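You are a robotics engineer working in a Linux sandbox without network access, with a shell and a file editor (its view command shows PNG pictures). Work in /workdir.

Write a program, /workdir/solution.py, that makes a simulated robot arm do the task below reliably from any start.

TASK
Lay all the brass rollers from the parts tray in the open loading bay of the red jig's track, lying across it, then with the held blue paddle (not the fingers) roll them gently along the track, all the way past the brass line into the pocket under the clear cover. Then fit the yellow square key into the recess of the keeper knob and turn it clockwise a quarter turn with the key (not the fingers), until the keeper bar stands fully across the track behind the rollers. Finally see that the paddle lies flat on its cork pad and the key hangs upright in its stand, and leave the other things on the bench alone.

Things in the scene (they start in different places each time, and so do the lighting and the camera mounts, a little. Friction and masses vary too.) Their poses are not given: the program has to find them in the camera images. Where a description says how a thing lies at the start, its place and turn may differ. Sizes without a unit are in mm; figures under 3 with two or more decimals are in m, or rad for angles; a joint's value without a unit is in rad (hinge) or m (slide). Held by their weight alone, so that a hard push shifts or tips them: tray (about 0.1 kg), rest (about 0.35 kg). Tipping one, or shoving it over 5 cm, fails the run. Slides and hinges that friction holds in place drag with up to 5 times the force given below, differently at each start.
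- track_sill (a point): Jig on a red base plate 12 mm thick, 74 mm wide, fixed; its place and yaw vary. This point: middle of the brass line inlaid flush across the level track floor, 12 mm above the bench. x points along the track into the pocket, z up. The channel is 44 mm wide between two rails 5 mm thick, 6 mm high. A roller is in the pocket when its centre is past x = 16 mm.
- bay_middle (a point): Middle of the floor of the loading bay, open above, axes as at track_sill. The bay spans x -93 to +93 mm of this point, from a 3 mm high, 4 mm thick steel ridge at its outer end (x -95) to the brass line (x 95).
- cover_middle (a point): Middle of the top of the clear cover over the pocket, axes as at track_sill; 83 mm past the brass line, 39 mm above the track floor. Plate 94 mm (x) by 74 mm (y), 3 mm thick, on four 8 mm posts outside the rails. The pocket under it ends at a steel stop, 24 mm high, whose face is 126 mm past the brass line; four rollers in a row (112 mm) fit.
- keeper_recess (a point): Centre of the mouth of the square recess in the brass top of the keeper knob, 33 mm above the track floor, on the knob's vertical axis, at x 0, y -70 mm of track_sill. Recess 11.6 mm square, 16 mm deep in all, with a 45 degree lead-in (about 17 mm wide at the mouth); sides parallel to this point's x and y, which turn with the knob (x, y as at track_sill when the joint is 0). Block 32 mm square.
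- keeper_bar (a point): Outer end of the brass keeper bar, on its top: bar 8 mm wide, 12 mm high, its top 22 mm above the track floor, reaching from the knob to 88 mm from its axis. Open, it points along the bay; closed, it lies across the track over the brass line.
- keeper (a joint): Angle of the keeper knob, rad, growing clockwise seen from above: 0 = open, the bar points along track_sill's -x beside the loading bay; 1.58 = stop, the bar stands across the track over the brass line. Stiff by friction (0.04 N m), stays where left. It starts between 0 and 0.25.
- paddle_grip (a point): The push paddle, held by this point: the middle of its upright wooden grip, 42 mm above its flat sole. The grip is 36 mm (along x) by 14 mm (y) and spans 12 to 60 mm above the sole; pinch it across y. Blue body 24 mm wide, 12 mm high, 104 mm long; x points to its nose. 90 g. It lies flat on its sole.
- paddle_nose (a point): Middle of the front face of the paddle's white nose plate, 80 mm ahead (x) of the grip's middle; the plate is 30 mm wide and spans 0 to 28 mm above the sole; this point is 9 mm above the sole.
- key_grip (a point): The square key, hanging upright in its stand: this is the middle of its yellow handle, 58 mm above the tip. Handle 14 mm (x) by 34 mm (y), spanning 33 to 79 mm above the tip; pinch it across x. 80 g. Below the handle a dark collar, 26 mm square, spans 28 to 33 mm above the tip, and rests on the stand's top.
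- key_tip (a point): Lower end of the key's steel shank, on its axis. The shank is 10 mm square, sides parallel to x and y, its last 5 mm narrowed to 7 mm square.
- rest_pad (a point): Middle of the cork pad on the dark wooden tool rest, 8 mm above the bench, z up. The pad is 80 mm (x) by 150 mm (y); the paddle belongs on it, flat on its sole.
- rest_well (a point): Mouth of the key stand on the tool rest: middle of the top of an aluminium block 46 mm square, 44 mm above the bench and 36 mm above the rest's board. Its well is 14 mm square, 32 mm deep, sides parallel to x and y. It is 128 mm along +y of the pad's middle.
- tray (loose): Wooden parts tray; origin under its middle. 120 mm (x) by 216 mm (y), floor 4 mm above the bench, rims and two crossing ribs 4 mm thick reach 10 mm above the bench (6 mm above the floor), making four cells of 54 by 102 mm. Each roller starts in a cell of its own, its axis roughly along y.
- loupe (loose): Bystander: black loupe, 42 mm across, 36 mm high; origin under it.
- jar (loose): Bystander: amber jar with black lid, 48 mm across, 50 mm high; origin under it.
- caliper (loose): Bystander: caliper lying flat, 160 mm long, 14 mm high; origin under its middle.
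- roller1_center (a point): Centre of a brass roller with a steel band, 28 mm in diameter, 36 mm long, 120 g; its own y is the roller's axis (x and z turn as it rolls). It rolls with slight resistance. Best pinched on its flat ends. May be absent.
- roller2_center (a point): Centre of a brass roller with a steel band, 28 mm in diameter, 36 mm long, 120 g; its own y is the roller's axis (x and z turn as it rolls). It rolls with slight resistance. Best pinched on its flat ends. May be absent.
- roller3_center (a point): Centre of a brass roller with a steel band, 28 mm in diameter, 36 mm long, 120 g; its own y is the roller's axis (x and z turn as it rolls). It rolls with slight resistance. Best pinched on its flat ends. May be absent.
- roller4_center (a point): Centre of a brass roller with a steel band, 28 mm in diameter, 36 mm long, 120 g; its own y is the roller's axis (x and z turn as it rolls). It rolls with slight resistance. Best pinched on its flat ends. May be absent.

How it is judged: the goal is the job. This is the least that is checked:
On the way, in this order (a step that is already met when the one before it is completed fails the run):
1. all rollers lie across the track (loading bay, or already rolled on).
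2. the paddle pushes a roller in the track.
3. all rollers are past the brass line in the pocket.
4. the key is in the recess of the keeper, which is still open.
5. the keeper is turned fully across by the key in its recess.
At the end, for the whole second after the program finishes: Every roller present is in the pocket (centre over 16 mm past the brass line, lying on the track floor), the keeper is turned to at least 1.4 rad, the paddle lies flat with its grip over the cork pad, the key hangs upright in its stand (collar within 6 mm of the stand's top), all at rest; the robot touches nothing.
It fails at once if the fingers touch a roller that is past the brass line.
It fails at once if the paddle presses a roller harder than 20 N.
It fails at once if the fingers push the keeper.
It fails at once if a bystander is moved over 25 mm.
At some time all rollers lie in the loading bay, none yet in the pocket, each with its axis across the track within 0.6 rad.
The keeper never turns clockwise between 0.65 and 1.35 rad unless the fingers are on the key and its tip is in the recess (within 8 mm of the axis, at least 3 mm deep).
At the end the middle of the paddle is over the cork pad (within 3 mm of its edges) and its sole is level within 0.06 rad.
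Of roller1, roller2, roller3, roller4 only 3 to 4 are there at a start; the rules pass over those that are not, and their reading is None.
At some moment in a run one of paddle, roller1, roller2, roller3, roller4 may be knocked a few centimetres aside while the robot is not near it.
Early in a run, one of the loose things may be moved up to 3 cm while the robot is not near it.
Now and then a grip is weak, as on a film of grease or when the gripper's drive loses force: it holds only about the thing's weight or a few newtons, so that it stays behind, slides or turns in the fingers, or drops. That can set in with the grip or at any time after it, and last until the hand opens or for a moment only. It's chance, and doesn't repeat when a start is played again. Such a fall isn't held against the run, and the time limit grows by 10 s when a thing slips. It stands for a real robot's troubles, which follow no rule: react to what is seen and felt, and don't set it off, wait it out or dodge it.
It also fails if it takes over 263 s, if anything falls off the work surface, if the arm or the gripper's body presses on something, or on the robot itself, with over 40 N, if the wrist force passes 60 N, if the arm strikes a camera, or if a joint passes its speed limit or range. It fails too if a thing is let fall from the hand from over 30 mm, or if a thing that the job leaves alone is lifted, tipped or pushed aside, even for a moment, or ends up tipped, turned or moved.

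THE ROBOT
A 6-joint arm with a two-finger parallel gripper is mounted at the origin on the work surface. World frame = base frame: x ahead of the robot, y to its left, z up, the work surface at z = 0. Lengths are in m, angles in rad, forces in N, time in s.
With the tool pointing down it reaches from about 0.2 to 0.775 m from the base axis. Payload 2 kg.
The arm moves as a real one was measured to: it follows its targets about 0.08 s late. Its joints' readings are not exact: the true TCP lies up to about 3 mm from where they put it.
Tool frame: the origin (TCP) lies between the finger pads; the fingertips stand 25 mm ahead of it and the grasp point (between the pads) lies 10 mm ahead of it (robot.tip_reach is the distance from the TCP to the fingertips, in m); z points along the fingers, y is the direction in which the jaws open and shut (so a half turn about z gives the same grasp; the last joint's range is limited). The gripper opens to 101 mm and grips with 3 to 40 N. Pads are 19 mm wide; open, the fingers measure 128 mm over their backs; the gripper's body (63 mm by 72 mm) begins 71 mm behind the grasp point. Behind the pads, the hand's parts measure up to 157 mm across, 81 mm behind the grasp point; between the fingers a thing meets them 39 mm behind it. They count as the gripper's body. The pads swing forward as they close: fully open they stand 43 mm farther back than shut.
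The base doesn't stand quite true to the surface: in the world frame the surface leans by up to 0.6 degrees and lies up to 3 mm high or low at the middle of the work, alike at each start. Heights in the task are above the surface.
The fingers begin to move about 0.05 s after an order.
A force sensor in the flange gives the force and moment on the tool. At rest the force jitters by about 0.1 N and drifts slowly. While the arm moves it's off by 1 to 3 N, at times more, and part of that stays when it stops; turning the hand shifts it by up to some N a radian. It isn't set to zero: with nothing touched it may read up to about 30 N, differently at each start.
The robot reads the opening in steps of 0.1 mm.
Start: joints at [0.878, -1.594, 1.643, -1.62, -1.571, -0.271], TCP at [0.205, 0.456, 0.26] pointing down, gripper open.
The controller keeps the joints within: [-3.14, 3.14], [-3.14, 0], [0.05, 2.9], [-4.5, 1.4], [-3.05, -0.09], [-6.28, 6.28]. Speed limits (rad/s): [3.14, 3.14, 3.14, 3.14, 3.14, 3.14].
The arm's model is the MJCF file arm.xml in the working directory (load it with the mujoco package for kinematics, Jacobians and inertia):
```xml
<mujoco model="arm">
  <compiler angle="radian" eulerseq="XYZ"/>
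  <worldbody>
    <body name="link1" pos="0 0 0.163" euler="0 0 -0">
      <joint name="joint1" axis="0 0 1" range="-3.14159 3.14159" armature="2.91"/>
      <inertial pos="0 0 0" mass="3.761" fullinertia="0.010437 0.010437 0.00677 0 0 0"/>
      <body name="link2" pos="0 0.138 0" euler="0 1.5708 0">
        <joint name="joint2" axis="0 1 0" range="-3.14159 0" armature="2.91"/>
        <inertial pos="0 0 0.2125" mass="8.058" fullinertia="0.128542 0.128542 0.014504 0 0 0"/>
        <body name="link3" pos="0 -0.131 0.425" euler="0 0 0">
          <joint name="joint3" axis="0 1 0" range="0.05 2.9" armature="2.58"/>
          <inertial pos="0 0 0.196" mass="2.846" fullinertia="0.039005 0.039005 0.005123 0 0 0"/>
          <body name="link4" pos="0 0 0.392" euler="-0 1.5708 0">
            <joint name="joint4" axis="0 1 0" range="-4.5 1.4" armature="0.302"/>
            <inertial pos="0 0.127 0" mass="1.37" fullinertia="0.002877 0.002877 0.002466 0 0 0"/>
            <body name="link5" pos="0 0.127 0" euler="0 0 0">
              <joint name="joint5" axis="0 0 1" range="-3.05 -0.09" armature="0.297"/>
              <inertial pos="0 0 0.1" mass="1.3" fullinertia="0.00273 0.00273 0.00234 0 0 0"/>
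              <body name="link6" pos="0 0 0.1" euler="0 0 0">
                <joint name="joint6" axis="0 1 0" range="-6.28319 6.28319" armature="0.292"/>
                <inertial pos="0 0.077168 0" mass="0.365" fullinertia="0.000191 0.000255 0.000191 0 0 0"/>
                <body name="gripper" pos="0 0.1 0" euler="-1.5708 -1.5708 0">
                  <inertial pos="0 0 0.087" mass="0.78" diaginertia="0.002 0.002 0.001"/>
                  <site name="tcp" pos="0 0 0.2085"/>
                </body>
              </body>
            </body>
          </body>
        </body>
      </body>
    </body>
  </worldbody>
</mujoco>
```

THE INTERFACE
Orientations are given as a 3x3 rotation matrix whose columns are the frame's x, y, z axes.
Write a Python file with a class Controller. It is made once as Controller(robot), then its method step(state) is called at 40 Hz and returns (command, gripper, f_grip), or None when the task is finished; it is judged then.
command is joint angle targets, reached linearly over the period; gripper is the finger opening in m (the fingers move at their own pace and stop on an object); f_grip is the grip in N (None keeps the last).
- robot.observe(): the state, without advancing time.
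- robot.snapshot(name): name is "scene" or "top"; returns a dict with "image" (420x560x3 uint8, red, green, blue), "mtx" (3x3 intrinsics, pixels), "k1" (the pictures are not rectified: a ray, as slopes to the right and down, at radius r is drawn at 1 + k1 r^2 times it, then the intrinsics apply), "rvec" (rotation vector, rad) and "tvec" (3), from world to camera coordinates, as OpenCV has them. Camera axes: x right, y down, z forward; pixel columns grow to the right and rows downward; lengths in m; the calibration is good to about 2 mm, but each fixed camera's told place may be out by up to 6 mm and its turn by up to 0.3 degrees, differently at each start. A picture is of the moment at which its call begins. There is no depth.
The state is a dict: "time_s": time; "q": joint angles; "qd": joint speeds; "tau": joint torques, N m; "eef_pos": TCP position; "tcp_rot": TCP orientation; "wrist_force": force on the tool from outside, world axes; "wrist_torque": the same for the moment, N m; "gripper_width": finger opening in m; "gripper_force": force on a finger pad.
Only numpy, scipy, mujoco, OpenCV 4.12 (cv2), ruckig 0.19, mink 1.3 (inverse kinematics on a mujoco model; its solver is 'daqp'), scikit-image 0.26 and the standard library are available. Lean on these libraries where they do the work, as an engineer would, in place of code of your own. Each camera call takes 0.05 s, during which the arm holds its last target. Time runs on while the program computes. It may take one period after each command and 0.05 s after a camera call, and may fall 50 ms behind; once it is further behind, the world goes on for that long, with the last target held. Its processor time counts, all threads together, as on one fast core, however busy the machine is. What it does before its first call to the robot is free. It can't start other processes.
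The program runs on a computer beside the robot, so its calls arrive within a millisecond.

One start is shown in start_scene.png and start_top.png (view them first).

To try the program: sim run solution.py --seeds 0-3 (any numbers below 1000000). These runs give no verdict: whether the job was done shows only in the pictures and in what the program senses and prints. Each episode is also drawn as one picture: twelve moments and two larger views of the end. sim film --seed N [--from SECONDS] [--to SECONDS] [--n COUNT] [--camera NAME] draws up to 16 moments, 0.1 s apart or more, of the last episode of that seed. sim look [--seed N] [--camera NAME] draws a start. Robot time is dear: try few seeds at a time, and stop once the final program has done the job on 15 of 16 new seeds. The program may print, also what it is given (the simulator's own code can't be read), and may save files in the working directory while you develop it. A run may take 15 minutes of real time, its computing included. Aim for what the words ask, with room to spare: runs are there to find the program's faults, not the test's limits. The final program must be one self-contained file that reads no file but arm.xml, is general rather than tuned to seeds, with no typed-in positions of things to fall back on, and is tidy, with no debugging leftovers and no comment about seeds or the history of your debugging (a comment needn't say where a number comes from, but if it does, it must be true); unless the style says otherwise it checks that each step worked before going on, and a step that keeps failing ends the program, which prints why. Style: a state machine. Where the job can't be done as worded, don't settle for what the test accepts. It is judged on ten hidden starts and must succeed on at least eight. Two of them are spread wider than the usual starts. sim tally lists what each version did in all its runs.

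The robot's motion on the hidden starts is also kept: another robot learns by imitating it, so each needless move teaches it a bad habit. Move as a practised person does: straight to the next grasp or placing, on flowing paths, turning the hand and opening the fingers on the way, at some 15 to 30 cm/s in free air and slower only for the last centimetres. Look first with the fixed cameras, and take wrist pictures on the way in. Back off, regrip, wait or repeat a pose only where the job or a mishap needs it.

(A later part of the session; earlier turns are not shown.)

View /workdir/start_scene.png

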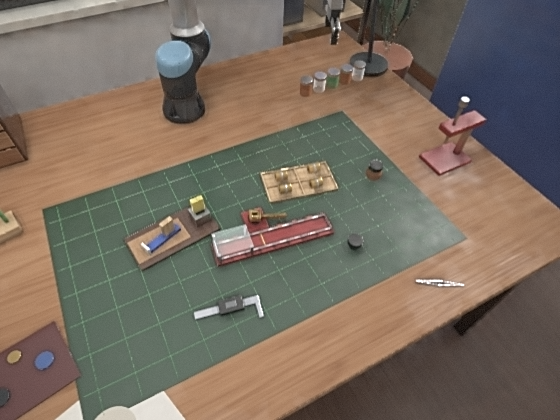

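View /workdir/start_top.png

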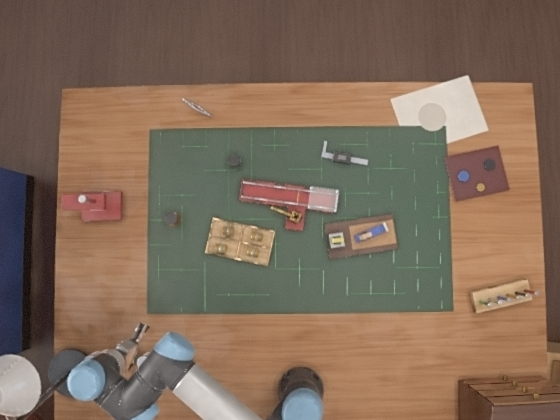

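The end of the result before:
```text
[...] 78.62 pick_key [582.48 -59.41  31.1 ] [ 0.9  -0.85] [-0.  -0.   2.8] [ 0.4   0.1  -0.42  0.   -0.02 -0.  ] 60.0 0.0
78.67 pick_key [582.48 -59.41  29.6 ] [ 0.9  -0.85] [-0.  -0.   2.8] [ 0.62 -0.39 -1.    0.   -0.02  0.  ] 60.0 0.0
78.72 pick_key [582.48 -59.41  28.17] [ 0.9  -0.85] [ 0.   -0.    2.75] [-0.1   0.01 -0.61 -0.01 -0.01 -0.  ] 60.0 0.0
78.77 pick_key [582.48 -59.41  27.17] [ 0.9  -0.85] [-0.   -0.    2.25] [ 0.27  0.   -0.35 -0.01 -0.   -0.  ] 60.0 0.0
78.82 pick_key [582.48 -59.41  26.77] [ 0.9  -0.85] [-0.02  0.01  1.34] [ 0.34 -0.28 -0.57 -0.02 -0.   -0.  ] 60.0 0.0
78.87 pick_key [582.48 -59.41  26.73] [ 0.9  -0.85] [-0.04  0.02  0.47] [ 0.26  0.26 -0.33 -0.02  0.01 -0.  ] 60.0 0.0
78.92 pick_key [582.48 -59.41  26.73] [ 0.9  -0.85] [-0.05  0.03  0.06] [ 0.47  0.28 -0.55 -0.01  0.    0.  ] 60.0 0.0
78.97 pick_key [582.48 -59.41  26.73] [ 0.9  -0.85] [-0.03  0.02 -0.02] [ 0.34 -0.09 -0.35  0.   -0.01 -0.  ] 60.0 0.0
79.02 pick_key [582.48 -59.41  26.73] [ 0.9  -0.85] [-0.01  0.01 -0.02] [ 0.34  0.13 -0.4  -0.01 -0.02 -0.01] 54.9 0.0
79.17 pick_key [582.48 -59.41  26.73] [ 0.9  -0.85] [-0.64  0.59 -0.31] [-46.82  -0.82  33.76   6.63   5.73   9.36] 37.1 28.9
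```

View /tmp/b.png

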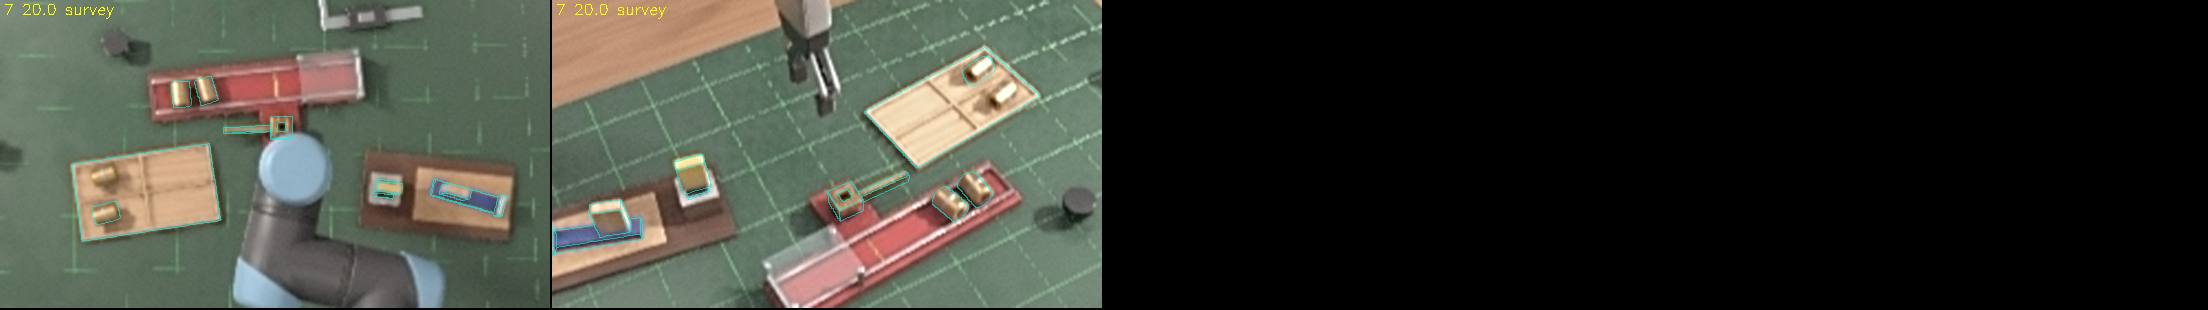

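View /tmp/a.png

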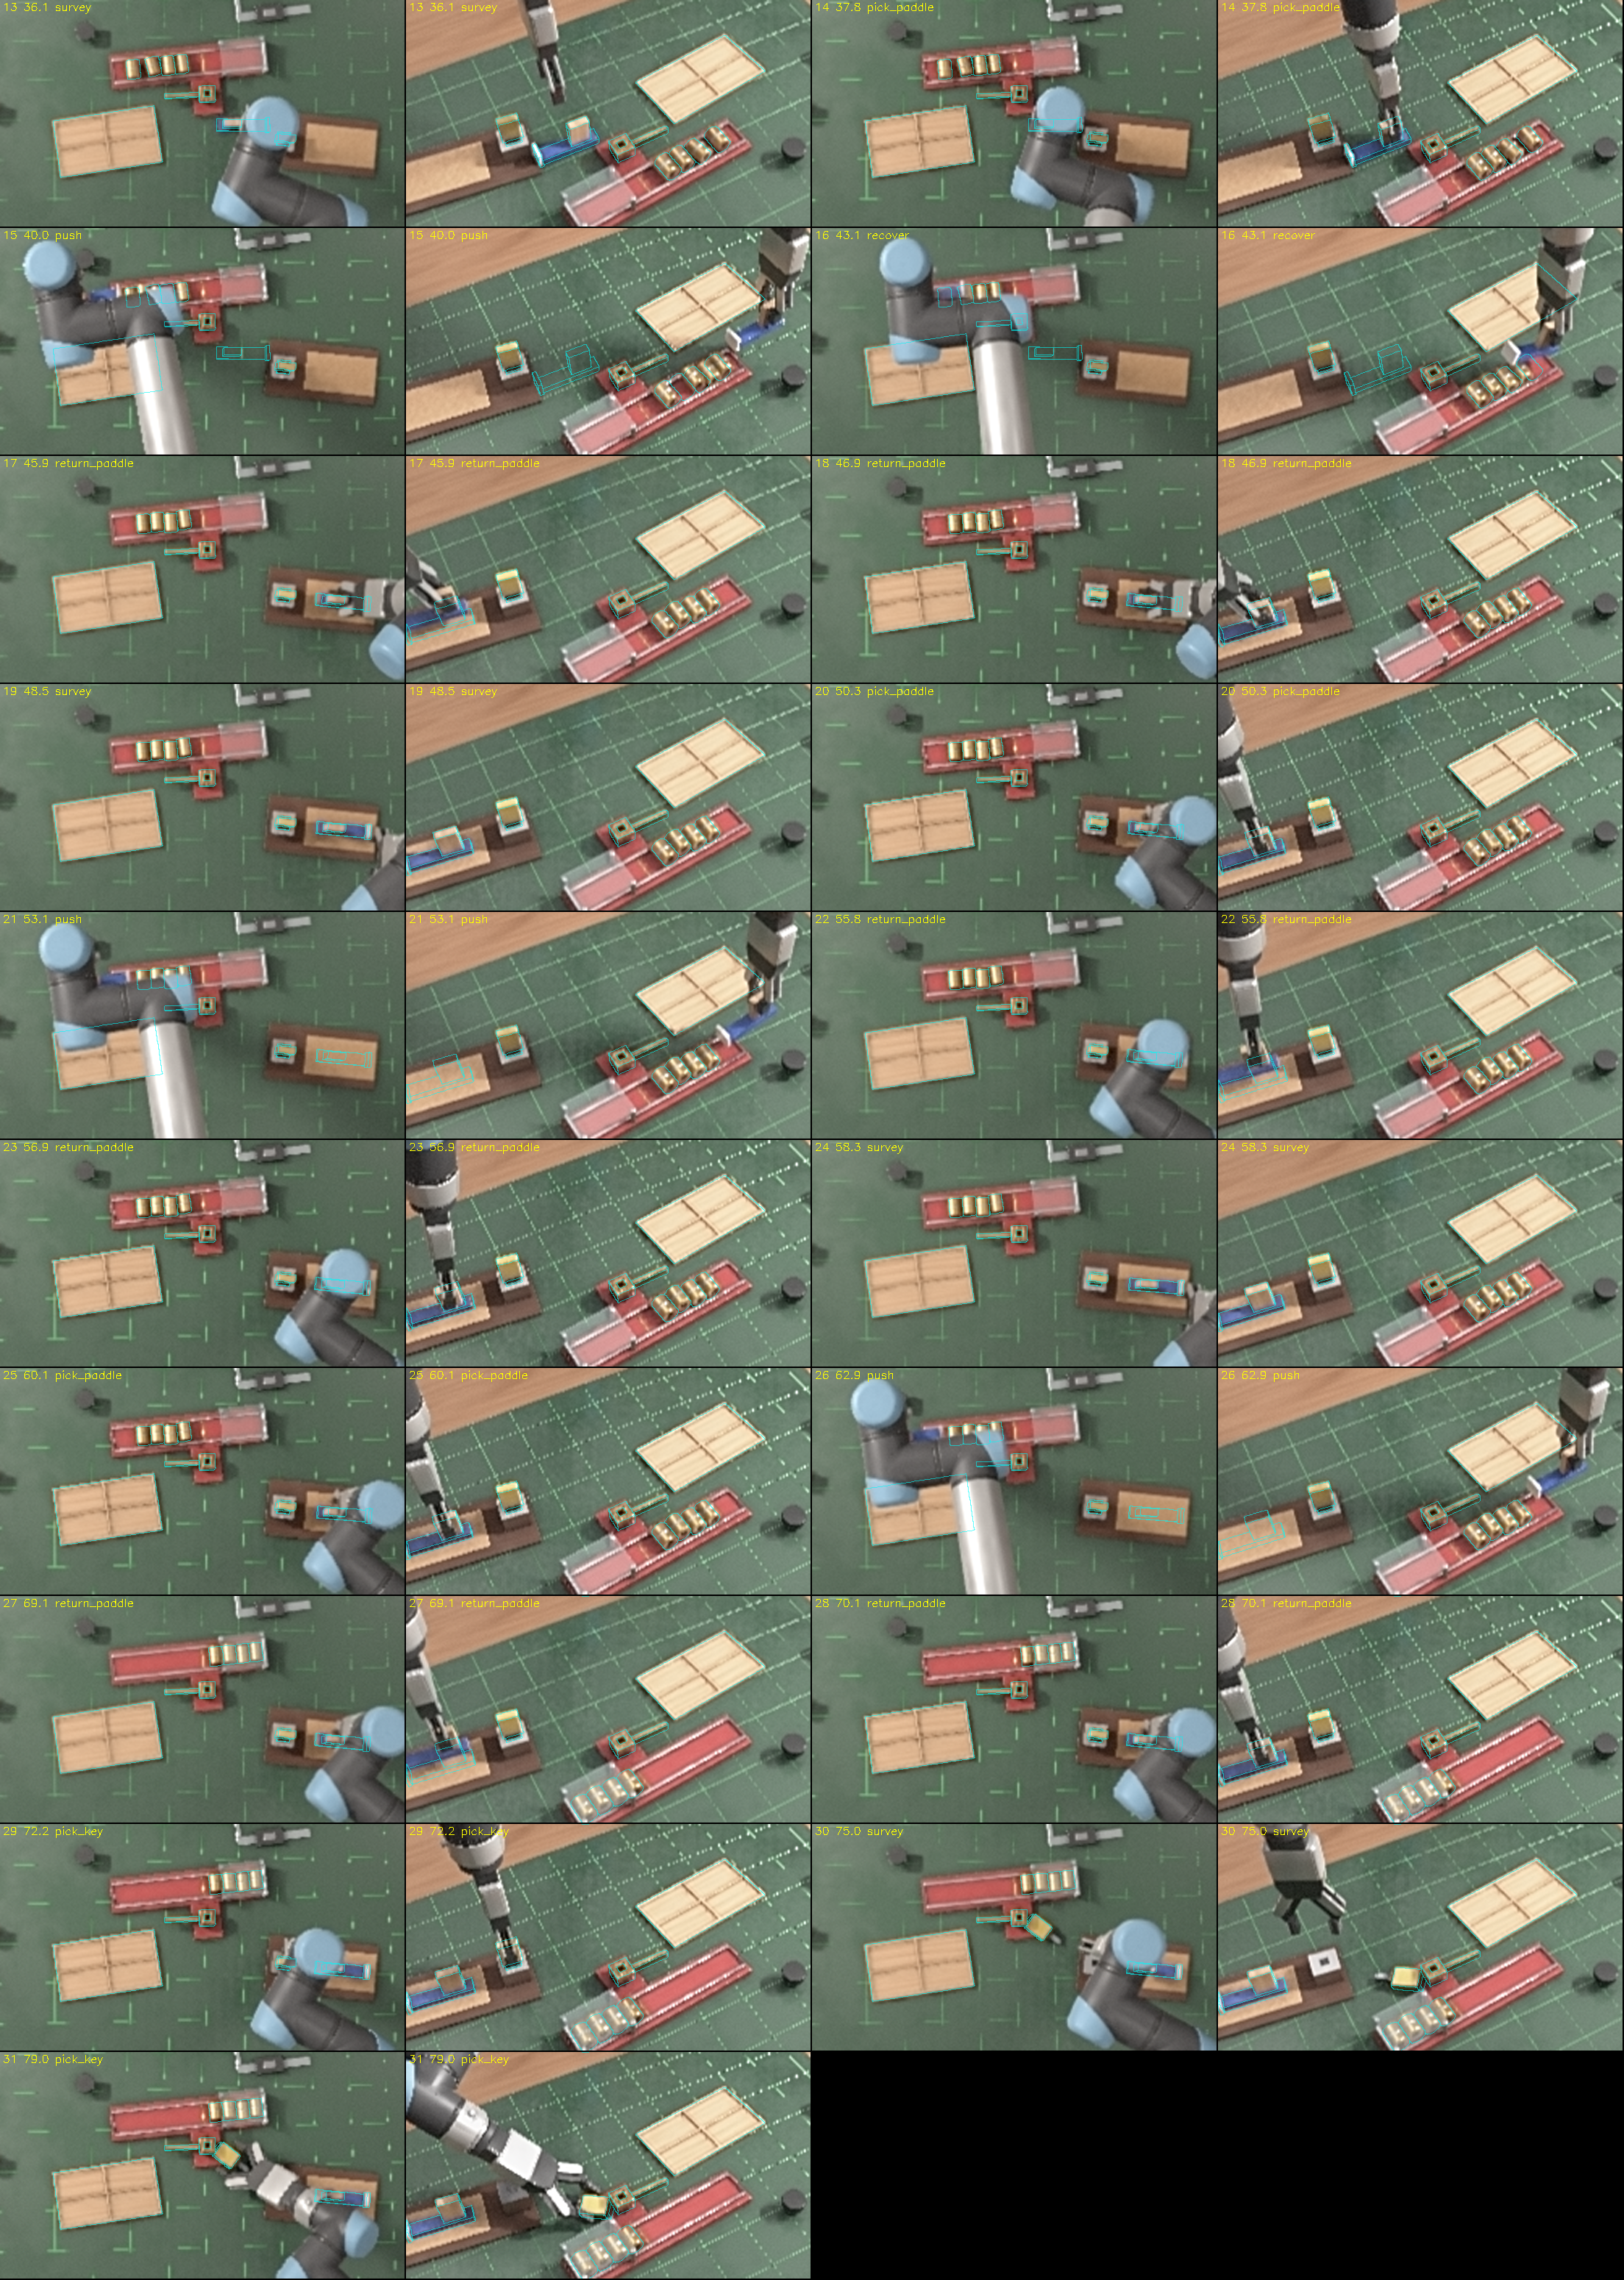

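```bash
cd /workdir && dev/py dev/looks.py 1799224383003843448 48 60 4; cp /tmp/a.png /tmp/b.png;  dev/py dev/looks.py 1799224383085217236 31 40 4; dev/py - <<'E'
from util2 import *
R=read(1799224383019048229);trace(R,40.8,42.3,3);print()
R=read(1799224383085217236);trace(R,36.3,36.9,2);print(R['end'][0]['paddle'])
R=read(1799224383003843448);print(R['end'][0]['key'],inverse(R['end'][0]['jig'])@R['end'][0]['key'])
import cv2;cv2.imwrite('/tmp/c.png',np.vstack([cv2.imread('/tmp/b.png')[:,:4000],cv2.imread('/tmp/a.png')[:,:4000]]))
E
dev/py dev/grip.py 1799224383019048229 | tail -5
```

View /tmp/c.png

```text
20 49.4 survey keeper 0.17 [(56, 0, 0.0), (84, 0, 0.0), (112, 0, 0.0)] []
13 32.4 survey keeper 0.05 [(-148, -2, 0.01), (-120, -2, 0.02), (-92, -1, 0.03), (-64, 2, 0.0)] []
14 38.9 survey keeper 0.05 [(-148, -2, 0.01), (-120, -2, 0.02), (-92, -2, 0.03), (-64, 2, 0.01)] []
40.84 push [660.36 252.77  68.63] [-1.49  0.  ] [0.29 0.02 1.35] [0. 0. 0. 0. 0. 0.] 13.2 30.2
40.92 push [660.38 252.47  68.63] [-1.49  0.  ] [0.26 0.33 0.58] [-0.07  0.27  1.04 -0.01  0.09 -0.03] 13.2 30.2
40.99 push [660.59 249.91  68.63] [-1.49  0.  ] [0.14 2.6  0.58] [-1.02  0.35  1.47  0.08  0.16 -0.04] 13.2 30.2
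41.07 push [660.99 245.02  68.63] [-1.49  0.  ] [-0.15  5.64  0.59] [-0.88  0.93  1.36  0.19  0.19 -0.03] 13.2 30.2
41.14 push [661.42 239.79  68.63] [-1.49  0.  ] [-0.25  6.62  0.59] [-0.25  0.35  2.29  0.12  0.27 -0.07] 13.2 30.2
41.22 push [661.85 234.56  68.63] [-1.49  0.  ] [-0.3   6.67  0.56] [-1.47  0.74  1.27  0.06  0.4  -0.09] 13.2 30.3
41.29 push [662.28 229.33  68.63] [-1.49  0.  ] [-0.29  6.65  0.6 ] [-1.65  0.89  2.19  0.09  0.54 -0.1 ] 13.2 30.3
41.37 push [662.71 224.09  68.63] [-1.49  0.  ] [-0.3   6.65  0.63] [-2.44  0.17  1.53  0.08  0.65 -0.14] 13.2 30.4
41.44 push [663.14 218.86  68.63] [-1.49  0.  ] [-0.31  6.67  0.65] [-2.44  1.84  2.49  0.14  0.73 -0.15] 13.2 30.4
41.52 push [663.57 213.63  68.63] [-1.49  0.  ] [-0.28  6.69  0.71] [-2.5   0.76  3.09  0.13  0.81 -0.16] 13.2 30.5
41.59 push [664.   208.4   68.63] [-1.49  0.  ] [-0.29  6.7   0.71] [-2.57  0.09  3.54  0.18  0.8  -0.15] 13.2 30.5
41.67 push [664.43 203.16  68.63] [-1.49  0.  ] [-0.27  6.72  0.76] [-2.39  1.23  3.66  0.24  0.77 -0.15] 13.2 30.5
41.74 push [664.86 197.93  68.63] [-1.49  0.  ] [-0.24  6.74  0.81] [-3.17  1.49  4.13  0.25  0.74 -0.11] 13.2 30.6
41.82 push [665.29 192.7   68.63] [-1.49  0.  ] [-0.2   6.76  0.88] [-1.41  1.59  4.93  0.35  0.71 -0.13] 13.2 30.6
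41.89 push [665.72 187.47  68.63] [-1.49  0.  ] [-0.16  6.79  0.94] [-2.6   0.93  5.71  0.41  0.7  -0.12] 13.2 30.7
41.97 push [666.15 182.23  68.63] [-1.49  0.  ] [-0.12  6.81  1.01] [-2.94  1.27  6.17  0.45  0.89 -0.15] 13.2 30.9
42.04 push [666.4  185.62  69.73] [-1.49  0.  ] [ 0.14 -1.74  0.  ] [-3.53  6.33 12.59  1.71  1.05 -0.14] 13.2 32.1
42.12 push [666.4  185.62  69.73] [-1.49  0.  ] [ 0.53 -2.43  0.66] [-1.08 -0.04 -3.81  0.22  0.17 -0.04] 13.2 30.0
42.19 recover [666.4  185.62  69.73] [-1.49  0.  ] [ 0.   -0.29  0.11] [-1.09 -0.41 -4.57  0.31  0.2  -0.05] 13.2 30.1
42.27 recover [666.4  185.62  69.73] [-1.49  0.  ] [-0.05  0.02 -0.06] [-0.59 -0.62 -4.39  0.25  0.2  -0.05] 13.2 30.1

36.33 pick_paddle [ 605.35 -161.29   31.87] [-2.76 -0.79] [0.01 0.   2.81] [0. 0. 0. 0. 0. 0.] 62.0 0.0
36.38 pick_paddle [ 605.35 -161.29   30.37] [-2.76 -0.79] [-0.   -0.    2.81] [-0.13 -0.08 -0.07 -0.01 -0.    0.  ] 62.0 0.0
36.42 pick_paddle [ 605.35 -161.29   28.87] [-2.76 -0.79] [0.   0.   2.82] [-0.12 -0.24 -0.21 -0.    0.    0.01] 62.0 0.0
36.48 pick_paddle [ 605.35 -161.29   27.37] [-2.76 -0.79] [-0.    0.01  2.8 ] [-0.18 -0.93 -0.12  0.01  0.    0.  ] 62.0 0.0
36.52 pick_paddle [ 605.35 -161.29   25.92] [-2.76 -0.79] [-0.    0.    2.75] [ 0.28 -0.24 -0.03  0.01  0.    0.01] 62.0 0.0
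36.58 pick_paddle [ 605.35 -161.29   24.9 ] [-2.76 -0.79] [-0.05 -0.    2.32] [-3.11  0.16  7.29 -0.26  2.01 -0.24] 62.0 0.0
36.62 pick_paddle [ 605.08 -161.33   27.26] [-2.76 -0.79] [-0.17 -0.05 -0.64] [-7.84  0.22 14.91 -0.6   4.31 -0.51] 62.1 0.0
36.67 pick_paddle [ 605.08 -161.33   27.26] [-2.76 -0.79] [-0.32 -0.   -0.28] [-2.98 -0.12  2.81 -0.04  1.11 -0.23] 62.0 0.0
36.73 pick_paddle [ 605.08 -161.33   27.26] [-2.76 -0.79] [-0.09  0.02  0.05] [-0.98 -0.23  1.11 -0.02  0.43 -0.08] 62.0 0.0
36.77 recover [ 605.08 -161.33   27.26] [-2.76 -0.79] [-0.03  0.02  0.13] [-0.71 -0.41  0.6  -0.01  0.35 -0.07] 62.0 0.0
36.83 recover [ 605.08 -161.33   27.26] [-2.76 -0.79] [-0.04  0.01  0.11] [-0.66 -0.48  0.73  0.    0.36 -0.07] 62.0 0.0
36.88 recover [ 605.08 -161.33   27.26] [-2.76 -0.79] [-0.03  0.01  0.1 ] [-0.69 -0.75  0.79 -0.01  0.32 -0.06] 62.0 0.0
[[ 0.37  0.    0.93  0.6 ]
 [-0.93  0.    0.37 -0.16]
 [ 0.   -1.    0.    0.02]
 [ 0.    0.    0.    1.  ]]
[[ 0.05  0.91 -0.41  0.56]
 [ 0.12 -0.41 -0.9  -0.02]
 [-0.99  0.   -0.13  0.01]
 [ 0.    0.    0.    1.  ]] [[-0.12  0.31  0.94 -0.03]
 [ 0.04  0.95 -0.31 -0.13]
 [-0.99  0.   -0.13 -0.  ]
 [ 0.    0.    0.    1.  ]]
  37.99 pick_paddle z51 w13.2 f29.6;  42.04 push z70 w13.2 f32.1;  42.09 push z70 w13.2 f30.4;  46.62 return_paddle z58 w13.2 f32.5;  46.70 return_paddle z58 w13.2 f30.2;
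  50.44 pick_paddle z59 w13.2 f31.8;  51.32 push z166 w13.6 f16.8;  51.34 push z166 w13.8 f8.9;  51.39 push z166 w12.8 f40.3;
  60.24 pick_paddle z59 w13.2 f31.8;
  72.31 pick_key z83 w16.0 f0.3;  72.33 pick_key z83 w13.4 f23.4;  72.36 pick_key z83 w13.1 f34.6;
  79.17 pick_key z27 w37.1 f28.9;  79.19 pick_key z27 w35.5 f40.2;
```

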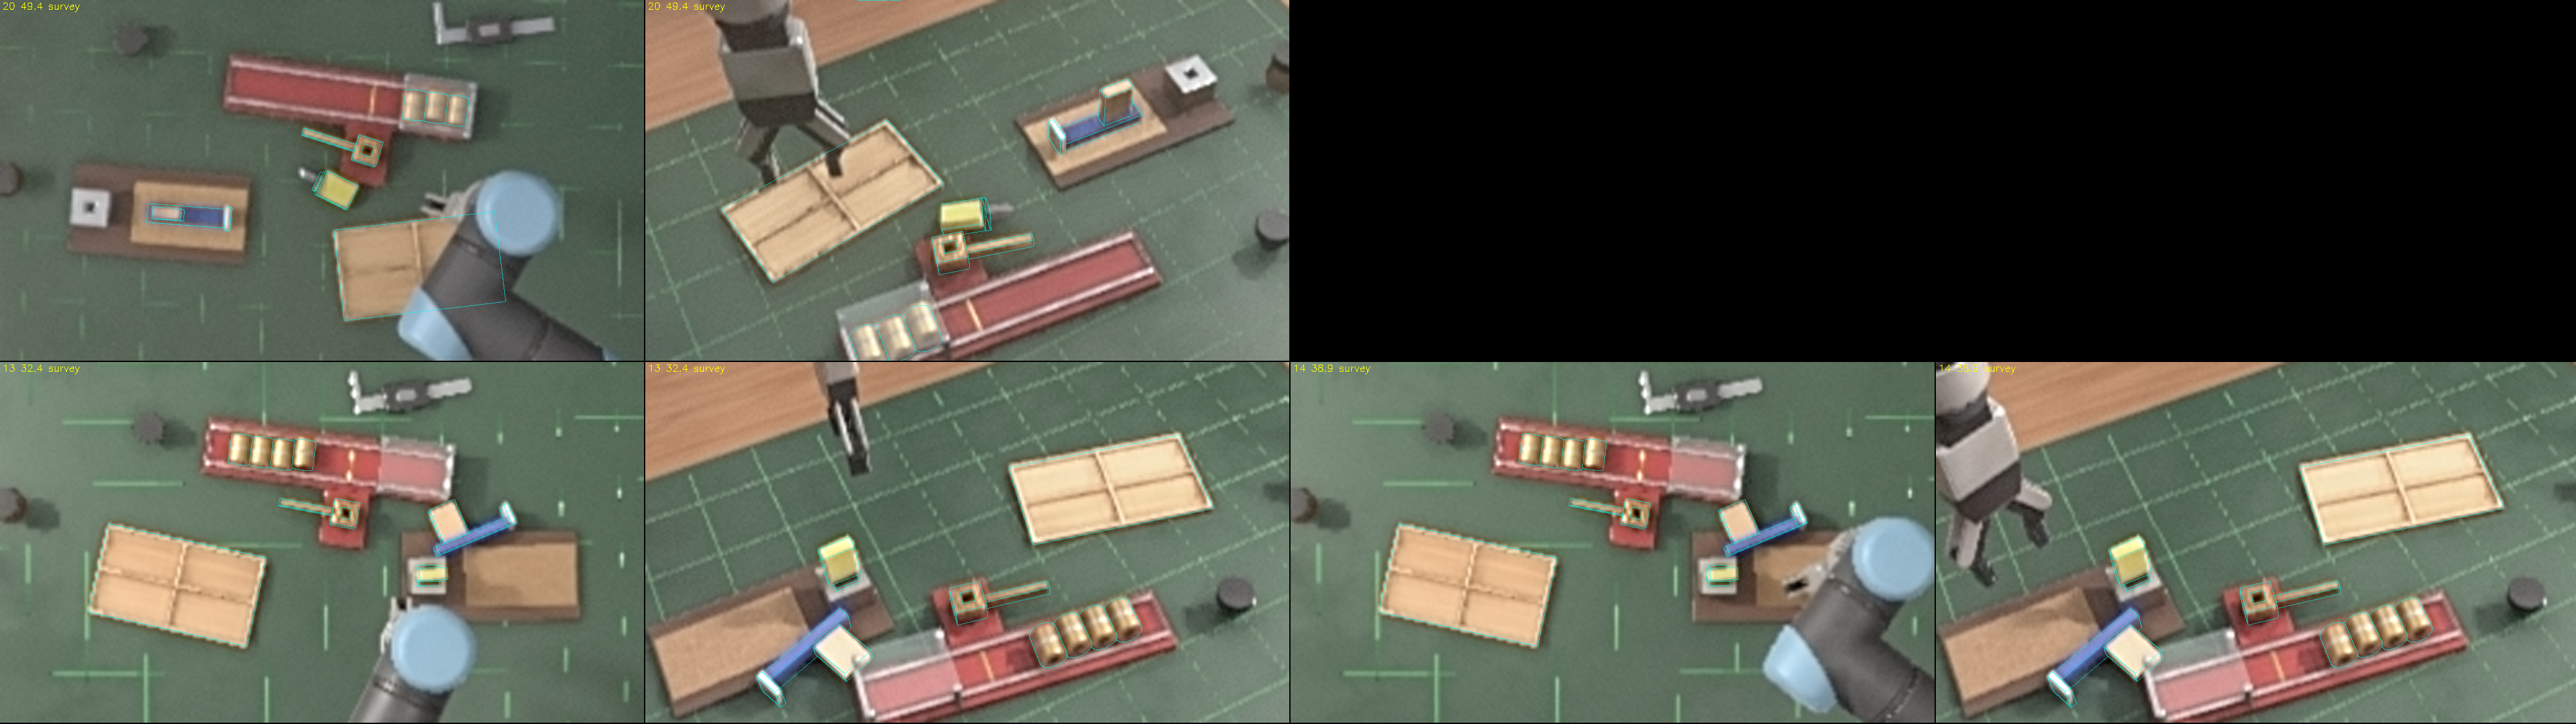

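```bash
cd /workdir && dev/py - <<'E'
from sub import *
between(B,"@dataclass(frozen=True)\nclass Kind","# ---------------------------------------------------------------- the robot",'''@dataclass(frozen=True)
class Kind:
    """A kind of thing that the robot picks up."""
    name: str
    shape: Shape
    axis: int            # the axis that the jaws should close along
    widths: tuple        # along x and y, at its origin
    depth: float         # how far the fingertips reach past the point that they pinch
    force: float
    colour: tuple = ()   # the colour that tells it from everything else
    tint: object = None  # how much a (redness, blueness) looks like that colour, from 0 to 1
    holds: tuple = ()    # other places to pinch it: point, axis and width


A_ROLLER = Kind("roller", ROLLER, 1, (0.028, 0.036), 0.005, 20)
THE_PADDLE = Kind("paddle", PADDLE, 1, (0.036, 0.014), 0.015, 35, BLUE,
                  lambda r, b: np.clip(np.minimum(b - 2, 2 * b + r) / 20, 0, 1),
                  (((0.035, 0, -0.036), 2, 0.012), ((0.055, 0, -0.036), 2, 0.012), ((0.04, 0, -0.036), 1, 0.024)))
THE_KEY = Kind("key", KEY, 0, (0.014, 0.034), 0.015, 40, YELLOW,
               lambda r, b: np.clip(np.minimum(-b - r - 6, -b - 12) / 14, 0, 1),
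               (((0, 0, -0.015), 1, 0.034), ((0, 0, 0.012), 1, 0.034), ((0, 0, -0.043), 0, 0.01), ((0, 0, -0.043), 1, 0.01)))


''')
sub(B,"KEEPER = Shape(","POCKET = Shape(box(36, 134, -37, 37, 0, 39, PINK))\nKEEPER = Shape(")
sub(S,"items = [(JIG, self.jig), (KEEPER, self.knob()), (REST, self.rest), (TRAY, self.tray), *self.tools(),\n                 *((ROLLER","items = [(JIG, self.jig), (POCKET, self.jig), (KEEPER, self.knob()), (REST, self.rest), (TRAY, self.tray),\n                 *self.tools(), *((ROLLER",
"""        fits.sort(key=lambda r: -r[1])
        T = fits[0][0]
""","""        fits.sort(key=lambda r: -r[1])
        if kind is THE_KEY:
            # The handle is alike at both ends: the shank is on the side where the bench has changed.
            T = fits[0][0]
            sense = max((1, -1), key=lambda s: self.change_at(views, T[:3, 3], s * T[:3, 2]))
            fits = [(U, explained) for U, explained in fits if sense * U[:3, 2] @ T[:3, 2] < 0]
        T = fits[0][0]
""",
"    def search(self, kind",'''    def change_at(self, views, start, direction):
        """How much the colour has changed since the first look, 3 to 5 cm from start in this direction."""
        points = start + np.arange(0.03, 0.051, 0.004)[None, :, None] * direction
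        changes = [view.sample(view.image, points) - view.sample(self.first_views[name].image, points)
                   for name, view in self.views.items() if view in views]
        return np.linalg.norm(np.multiply(changes, (0.15, 1, 1)), axis=-1).mean()

    def search(self, kind''',
'''    def blocked_behind_bay(self, tail):
        """Whether anything but the green mat shows between the jig's outer end and this x."""
        top, xs = self.views["top"], np.arange(tail - 0.012, -0.21, 0.003)
        if not len(xs):
            return False
        points = apply(self.jig, grid(xs, np.arange(-0.021, 0.022, 0.003), 0.02))
        return bool((top.sample(top.image, points)[..., 1] > -3).sum() > 5)
''','''    def lies_level(self, T):
        """Whether a paddle at T has its whole sole on one surface."""
        sole = apply(T, oblong(-35, 85, -18, 18, -42) * MM)
        return len({self.floor_at(point) for point in sole}) == 1

    def note_mat(self):
        """Notes which pixels of the top view show anything but the green mat, as last seen."""
        top = self.views["top"]
        self.taken = np.where(top.free, top.image[..., 1] > -3, self.taken).astype(np.uint8)

    def bare(self, points):
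        """Whether there is only mat at this grid of points."""
        return self.views["top"].sample(self.taken, points).sum() <= 5

    def blocked_behind_bay(self, tail):
        """Whether anything stands between the jig's outer end and this x."""
        xs = np.arange(tail - 0.012, -0.21, 0.003)
        return len(xs) > 0 and not self.bare(apply(self.jig, grid(xs, np.arange(-0.021, 0.022, 0.003), 0.02)))

    def bare_spots(self, near):
        """Places with bare mat all around, the nearest first."""
        spots = grid(np.arange(0.3, 0.66, 0.025), np.arange(-0.35, 0.36, 0.025), 0.0).reshape(-1, 3)
        around = grid(*[np.arange(-0.06, 0.061, 0.005)] * 2, 0.01)
        return (spot for spot in sorted(spots, key=lambda p: np.linalg.norm(p - near)) if self.bare(spot + around))
''',
"""            self.views[name] = View(camera, shot["image"], self.arm, q, width)
""","""            self.views[name] = View(camera, shot["image"], self.arm, q, width)
        top = self.views["top"]
        self.taken = np.uint8(np.where(top.free, top.image[..., 1] > -3, self.taken))
""",
"""        self.keeper = 0.0
""","""        self.keeper = 0.0
        self.taken = 0      # for each pixel of the top view, whether it showed anything but green mat when last free
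""")
between(S,"    def note_mat(self)","    def bare(self","")
sub(C,"""    proper: bool    # whether the thing can be used as it will be held, or must be set down and taken again
    roomy: bool
""","""    proper: bool           # whether the thing can be used as it will be held, or must be set down and taken again
    roomy: bool = False    # whether the fingers will be well clear of everything else
    makeshift: bool = False  # whether it only serves to move the thing to a better place
""",
"""        width, force = self.firm
        if self.width < width - 0.004:
            raise Mishap(f"the {self.held.kind.name} slipped out of the fingers")
        offset = self.target - self.held.hand
        if self.state["gripper_force"] < 0.55 * force and np.abs(offset[:2]).max() < 0.002 and offset[2] < 0.025:
            if abs(offset[3]) < 0.05:
                raise WeakGrip(f"the grip on the {self.held.kind.name} gave way")
""","""        grasp = self.held
        if self.width < grasp.width - 0.004:
            self.opening, self.held = grasp.opening, None
            raise Mishap(f"the {grasp.kind.name} slipped out of the fingers")
        in_place = np.all(np.abs(self.target - grasp.hand)[:4] < (0.002, 0.002, 0.025, 0.05))
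        if in_place and self.state["gripper_force"] < 0.5 * grasp.kind.force:
            raise WeakGrip(f"the grip on the {grasp.kind.name} gave way")
""",
"        self.firm = None        # the opening and the pad force when the grip was made\n","",
'''        """Follows a path. Returns False if it was cut short because the hand met something."""''',
'''        """Follows a path. Returns False if it was cut short because the hand met something.
        touch is the force that counts as that on slow legs."""''',
"""            if np.linalg.norm(self.force - self.usual_force) > limit or np.linalg.norm(self.force - start_force) > 22:
""","""            sudden, gradual = np.linalg.norm(self.force - (self.usual_force, start_force), axis=1)
            if sudden > limit or gradual > max(limit, 22):
""",
"self.opening, self.held = self.firm[0] + gap, None","self.opening, self.held = self.held.width + gap, None",
"self.held.width, 0, True, True))","self.held.width, 0, True))",
"self.width < self.firm[0] + 0.004","self.width < self.held.width + 0.003",
"return self.lay_roller if grasp.proper else self.turn_roller_over","return self.lay_roller if grasp.proper else self.set_aside",
"""        scene.follow_rest()
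        if not scene.locate(THE_PADDLE):
            self.wanted = (scene.paddle[:3, 3], THE_PADDLE)
            return self.survey
        grasp = self.plan_grasp(THE_PADDLE, scene.paddle.copy())
        yield from self.reach_for(grasp)
        yield from self.close_on(grasp)
""","""        if not self.find(THE_PADDLE):
            return self.survey
        grasp = self.plan_grasp(THE_PADDLE, scene.paddle.copy())
        grasp.proper &= scene.lies_level(scene.paddle)
        yield from self.reach_for(grasp)
        yield from self.close_on(grasp)
        if grasp.makeshift:
            return self.set_aside
""",
"""    def pick_paddle(self):""",'''    def find(self, kind):
        """Whether the tool's pose is known: from the last pictures, or because the fingers have only just let it go."""
        self.scene.follow_rest()
        T = getattr(self.scene, kind.name)
        self.wanted = (T[:3, 3], kind)
        return self.scene.locate(kind) or (self.lift_off and apart(hand_pose(self.target), T) < 0.015)

    def pick_paddle(self):''',
"""        scene.follow_rest()
        between_fingers = self.lift_off and apart(hand_pose(self.target), scene.key) < 0.005
        if not between_fingers and not scene.locate(THE_KEY):
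            self.wanted = (scene.key[:3, 3], THE_KEY)
            return self.survey
""","""        if not self.find(THE_KEY):
            return self.survey
""",
"""        grasp = self.plan_grasp(THE_KEY, scene.key.copy())
        yield from self.reach_for(grasp)
        yield from self.close_on(grasp)
""","""        grasp = self.plan_grasp(THE_KEY, scene.key.copy())
        grasp.roomy &= not in_recess
        yield from self.reach_for(grasp)
        yield from self.close_on(grasp)
        if grasp.makeshift:
            return self.set_aside
""",
"""            grasp.hand = self.target
            grasp.T""","""            grasp.hand, grasp.roomy = self.target, False
            grasp.T""")
between(C,"    def plan_grasp(","    def rise_over(",'''    def ways_to_pinch(self, kind, T):
        """Grasps of the thing at T, the most ordinary first. A fallen tool is taken with the hand leaning halfway
        over, so that it can be stood up with the hand leaning the other way."""
        up = np.array([0, 0, 1.0])

        def pinch(U, axis, back, proper, point=(0, 0, 0), width=None, makeshift=False):
            width, point = width or kind.widths[axis], apply(U, point)
            yaw = self.target[3] + wrap(heading(U, axis) - np.pi / 2 - self.target[3], np.pi)
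            yaw -= np.pi * np.sign(yaw) * (abs(yaw) > 3.6)
            pitch = np.arctan2(back[0] * np.cos(yaw) + back[1] * np.sin(yaw), back[2])
            back = hand_pose(np.r_[0, 0, 0, yaw, pitch])[:3, 2]
            above_floor = point[2] - self.scene.floor_at(point) - 0.003 - 0.0095 * abs(np.sin(pitch))
            depth = min(kind.depth, above_floor / back[2])
            for shallower in (0, 0.004):
                h = np.r_[point + back * (tip_reach(width) - depth + shallower), yaw, pitch]
                for gap in (0.018, 0.010) if kind is A_ROLLER else (0.026, 0.014):
                    yield Grasp(kind, U, h, width, width + gap, proper, makeshift=makeshift)

        if kind is not A_ROLLER:
            axis = kind.axis if abs(T[2, kind.axis]) < 0.7 else 1 - kind.axis
            upright = axis == kind.axis and T[2, 2] > 0.93
            yield from pinch(T, axis, T[:3, 2] + (0 if upright else up), upright)
            for point, axis, width in (((0, 0, 0), axis, None), *kind.holds):
                if abs(T[2, axis]) < 0.5:
                    yield from pinch(T, axis, up, False, point, width, makeshift=True)
        elif abs(T[2, 1]) > 0.7:
            for yaw in np.arange(8) * np.pi / 4:
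                standing = pose(*T[:3, 3], yaw) @ rigid((np.pi / 2, 0, 0))
                yield from pinch(standing, 0, standing[:3, 2] + up, False)
        else:
            for lean in (0, 0.45, -0.45):
                yield from pinch(T @ rigid((0, lean, 0)), 1, up + np.tan(lean) * T[:3, 0], True)
            yield from pinch(T, 0, up, False)

    def plan_grasp(self, kind, T):
        """The most ordinary way to pinch the thing at T that leaves the hand room, or else the least cramped."""
        options = []
        for grasp in self.ways_to_pinch(kind, T):
            if self.joints_for(grasp.hand) is not None:
                points = apply(hand_pose(grasp.hand), np.vstack([hand_points(grasp.opening), hand_points(grasp.width)]))
                room = self.scene.clearance(points, T)
                if room > 0.002:
                    grasp.roomy = grasp.proper and not options
                    return grasp
                options.append((room, grasp))
        room, grasp = max(options, key=lambda option: option[0], default=(-1, None))
        if room < -0.004:
            raise Failure(f"the fingers can't get at the {kind.name}")
        return grasp

''')
between(C,"    def close_on(","    def let_go(",'''    def close_on(self, grasp):
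        """Closes the fingers, and looks at the track meanwhile. In a tight spot they first close softly while the
        hand gives way."""
        zero, before = self.force, None
        self.opening, self.grip_force = 0.0, grasp.kind.force if grasp.roomy else 6
        yield from self.wait(0.125)
        self.look()
        self.scene.read_track()
        for _ in range(40):
            yield
            push = deadband(self.force - zero, 2.5) * (not grasp.roomy)
            self.target = self.target + np.r_[np.clip(0.003 * push, -0.015, 0.015), 0, 0] * DT
            if before is not None and abs(self.width - before) < 0.0002 and not push.any():
                break
            before = self.width
        if not grasp.roomy and abs(self.width - grasp.width) < 0.006:
            self.grip_force = grasp.kind.force
            yield from self.wait(0.3)
        self.lift_off = self.rise_over(grasp)
        if abs(self.width - grasp.width) > 0.003:
            self.opening = grasp.opening
            raise Mishap(f"the fingers closed to {self.width / MM:.0f} mm, not on the {grasp.kind.name}")
        self.in_hand = inverse(hand_pose(grasp.hand)) @ grasp.T
        self.held, self.scene.lifted, grasp.hand = grasp, grasp.kind, self.target
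        self.lift_off = 0.031 if grasp.kind is THE_KEY else 0.012

''')
between(C,"    def turn_roller_over(","    def find(","")
between(C,"    def recover(","    def vantage(",'''    def recover(self):
        """After a bump, backs off and tries again; after a loss, goes to look for the thing."""
        grasp, self.held, self.back_off = self.held, None, []
        self.target = self.actual()
        yield from self.wait(0.15)
        yield from self.move([raised(self.target, 0.006)], [0.06], touch=np.inf)
        if grasp:
            yield from self.move([raised(self.target, 0.024)], [0.08], touch=20)
            self.held = grasp
            if grasp.kind is not A_ROLLER:
                self.check_grip()
            if self.interrupted == self.push:
                grasp.proper = False
                return self.return_paddle
            return self.interrupted
        kind = {self.pick_paddle: THE_PADDLE, self.pick_key: THE_KEY}.get(self.interrupted, self.scene.lifted)
        self.wanted = (np.r_[self.target[:2], 0.02], kind or A_ROLLER)
        self.lift_off = 0.04 if self.target[2] < 0.11 else 0.0
        return self.survey

    def better_place(self, kind, T):
        """Where to put a thing that couldn't be pinched properly: a roller in a free cell of the tray,
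        a tool on bare mat."""
        scene = self.scene
        if kind is A_ROLLER:
            cells = [scene.tray @ pose(x, y, 0.005 + RADIUS) for x in (-0.029, 0.029) for y in (-0.053, 0.053)]
            return max(cells, key=lambda cell: min([apart(cell, roller.T) for roller in scene.loose] + [0.1]))
        corners = apply(T, kind.shape.corners)
        for spot in scene.bare_spots(T[:3, 3]):
            for turn in (0, np.pi / 2, -np.pi / 2, np.pi):
                U = nudged(T, *(spot - T[:3, 3])[:2], turn, -corners[:, 2].min())
                if not self.plan_grasp(kind, U).makeshift:
                    return U
        raise Failure(f"there is no free place for the {kind.name}")

    def set_aside(self):
        kind = self.held.kind
        place = self.better_place(kind, self.held.T)
        yield from self.travel(self.carrying(place, np.pi if kind is A_ROLLER else 2 * np.pi), 0.03, 0.02, 0.03)
        yield from self.let_go(0.012)
        self.wanted = (place[:3, 3], kind)
        return self.survey

''')
between(C,"    def survey(",None,'''    def survey(self):
        """Steps aside, no further than needed, to find what is wanted, and lets it come to rest."""
        scene, (point, kind) = self.scene, self.wanted
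        side = np.sign(self.target[1])
        for place in (self.vantage(point), self.aside(side), self.aside(-side)):
            yield from self.travel(place, opening=0.05)
            self.look()
            found = kind is A_ROLLER or scene.locate(kind)
            scene.read_keeper()
            if not scene.read_track():
                continue
            scene.read_loose(everywhere=True)
            for _ in range(10 if scene.loose else 0):
                yield from self.wait(0.2)
                self.look()
                if all(scene.sameness(roller) > 0.95 for roller in scene.loose if roller.sure):
                    break
                scene.read_track()
                scene.read_loose(everywhere=True)
            if found and scene.missing() <= 0 and all(roller.sure for roller in scene.loose[:1]):
                return self.choose()
        raise Failure(f"the {A_ROLLER.name if found else kind.name} is nowhere to be seen")
''')
sub(C,"""        if kind is not A_ROLLER:
            self.scene.put(kind, T)
""","""        self.scene.put(kind, T)
""")
sub(S,"""        setattr(self, kind.name, T)
        self.lifted = None if""","""        if kind is not A_ROLLER:
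            setattr(self, kind.name, T)
        self.lifted = None if""")
E
dev/py - <<'E'
from util2 import *
for id,i,kind in ((1799224383019048229,30,THE_KEY),(1799224383003843448,20,THE_KEY),(1799224383085217236,13,THE_PADDLE)):
    R=read(id);S=scene_at(R,i,False);S.lifted=kind;t=time.time();print(S.locate(kind),time.time()-t);T=getattr(S,kind.name);print(T)
    C=Controller(None);C.scene=S;C.q=R['look'][i]['q'];C.target=hand_values(ARM.hand(C.q),0)
    g=C.plan_grasp(kind,T);print(g.hand,g.width,g.opening,g.makeshift);S.lifted=kind;t=time.time();print(C.better_place(kind,T),time.time()-t)
E
```

```text
True 0.3722953796386719
[[-0.02 -0.8   0.6   0.59]
 [ 0.21  0.59  0.78 -0.05]
 [-0.98  0.14  0.15  0.02]
 [ 0.    0.    0.    1.  ]]
[ 0.57 -0.08  0.03  0.94  0.  ] 0.01 0.036 True
[[-0.02 -0.8   0.6   0.48]
 [ 0.21  0.59  0.78 -0.05]
 [-0.98  0.14  0.15  0.02]
 [ 0.    0.    0.    1.  ]] 0.005259037017822266
True 0.3702969551086426
[[ 0.05  0.91 -0.41  0.56]
 [ 0.12 -0.41 -0.9  -0.02]
 [-0.99  0.   -0.13  0.01]
 [ 0.    0.    0.    1.  ]]
[0.58 0.02 0.03 1.15 0.  ] 0.01 0.036 True
[[ 0.05  0.91 -0.41  0.38]
 [ 0.12 -0.41 -0.9   0.05]
 [-0.99  0.   -0.13  0.01]
 [ 0.    0.    0.    1.  ]] 0.009063720703125
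True 0.4000217914581299
[[ 0.37  0.    0.93  0.6 ]
 [-0.93  0.    0.37 -0.16]
 [ 0.   -1.    0.    0.02]
 [ 0.    0.    0.    1.  ]]
[ 0.6  -0.16  0.03 -2.76 -0.  ] 0.036 0.062 True
[[ 0.37  0.    0.93  0.48]
 [-0.93  0.    0.37 -0.02]
 [ 0.   -1.    0.    0.02]
 [ 0.    0.    0.    1.  ]] 0.007552385330200195
```

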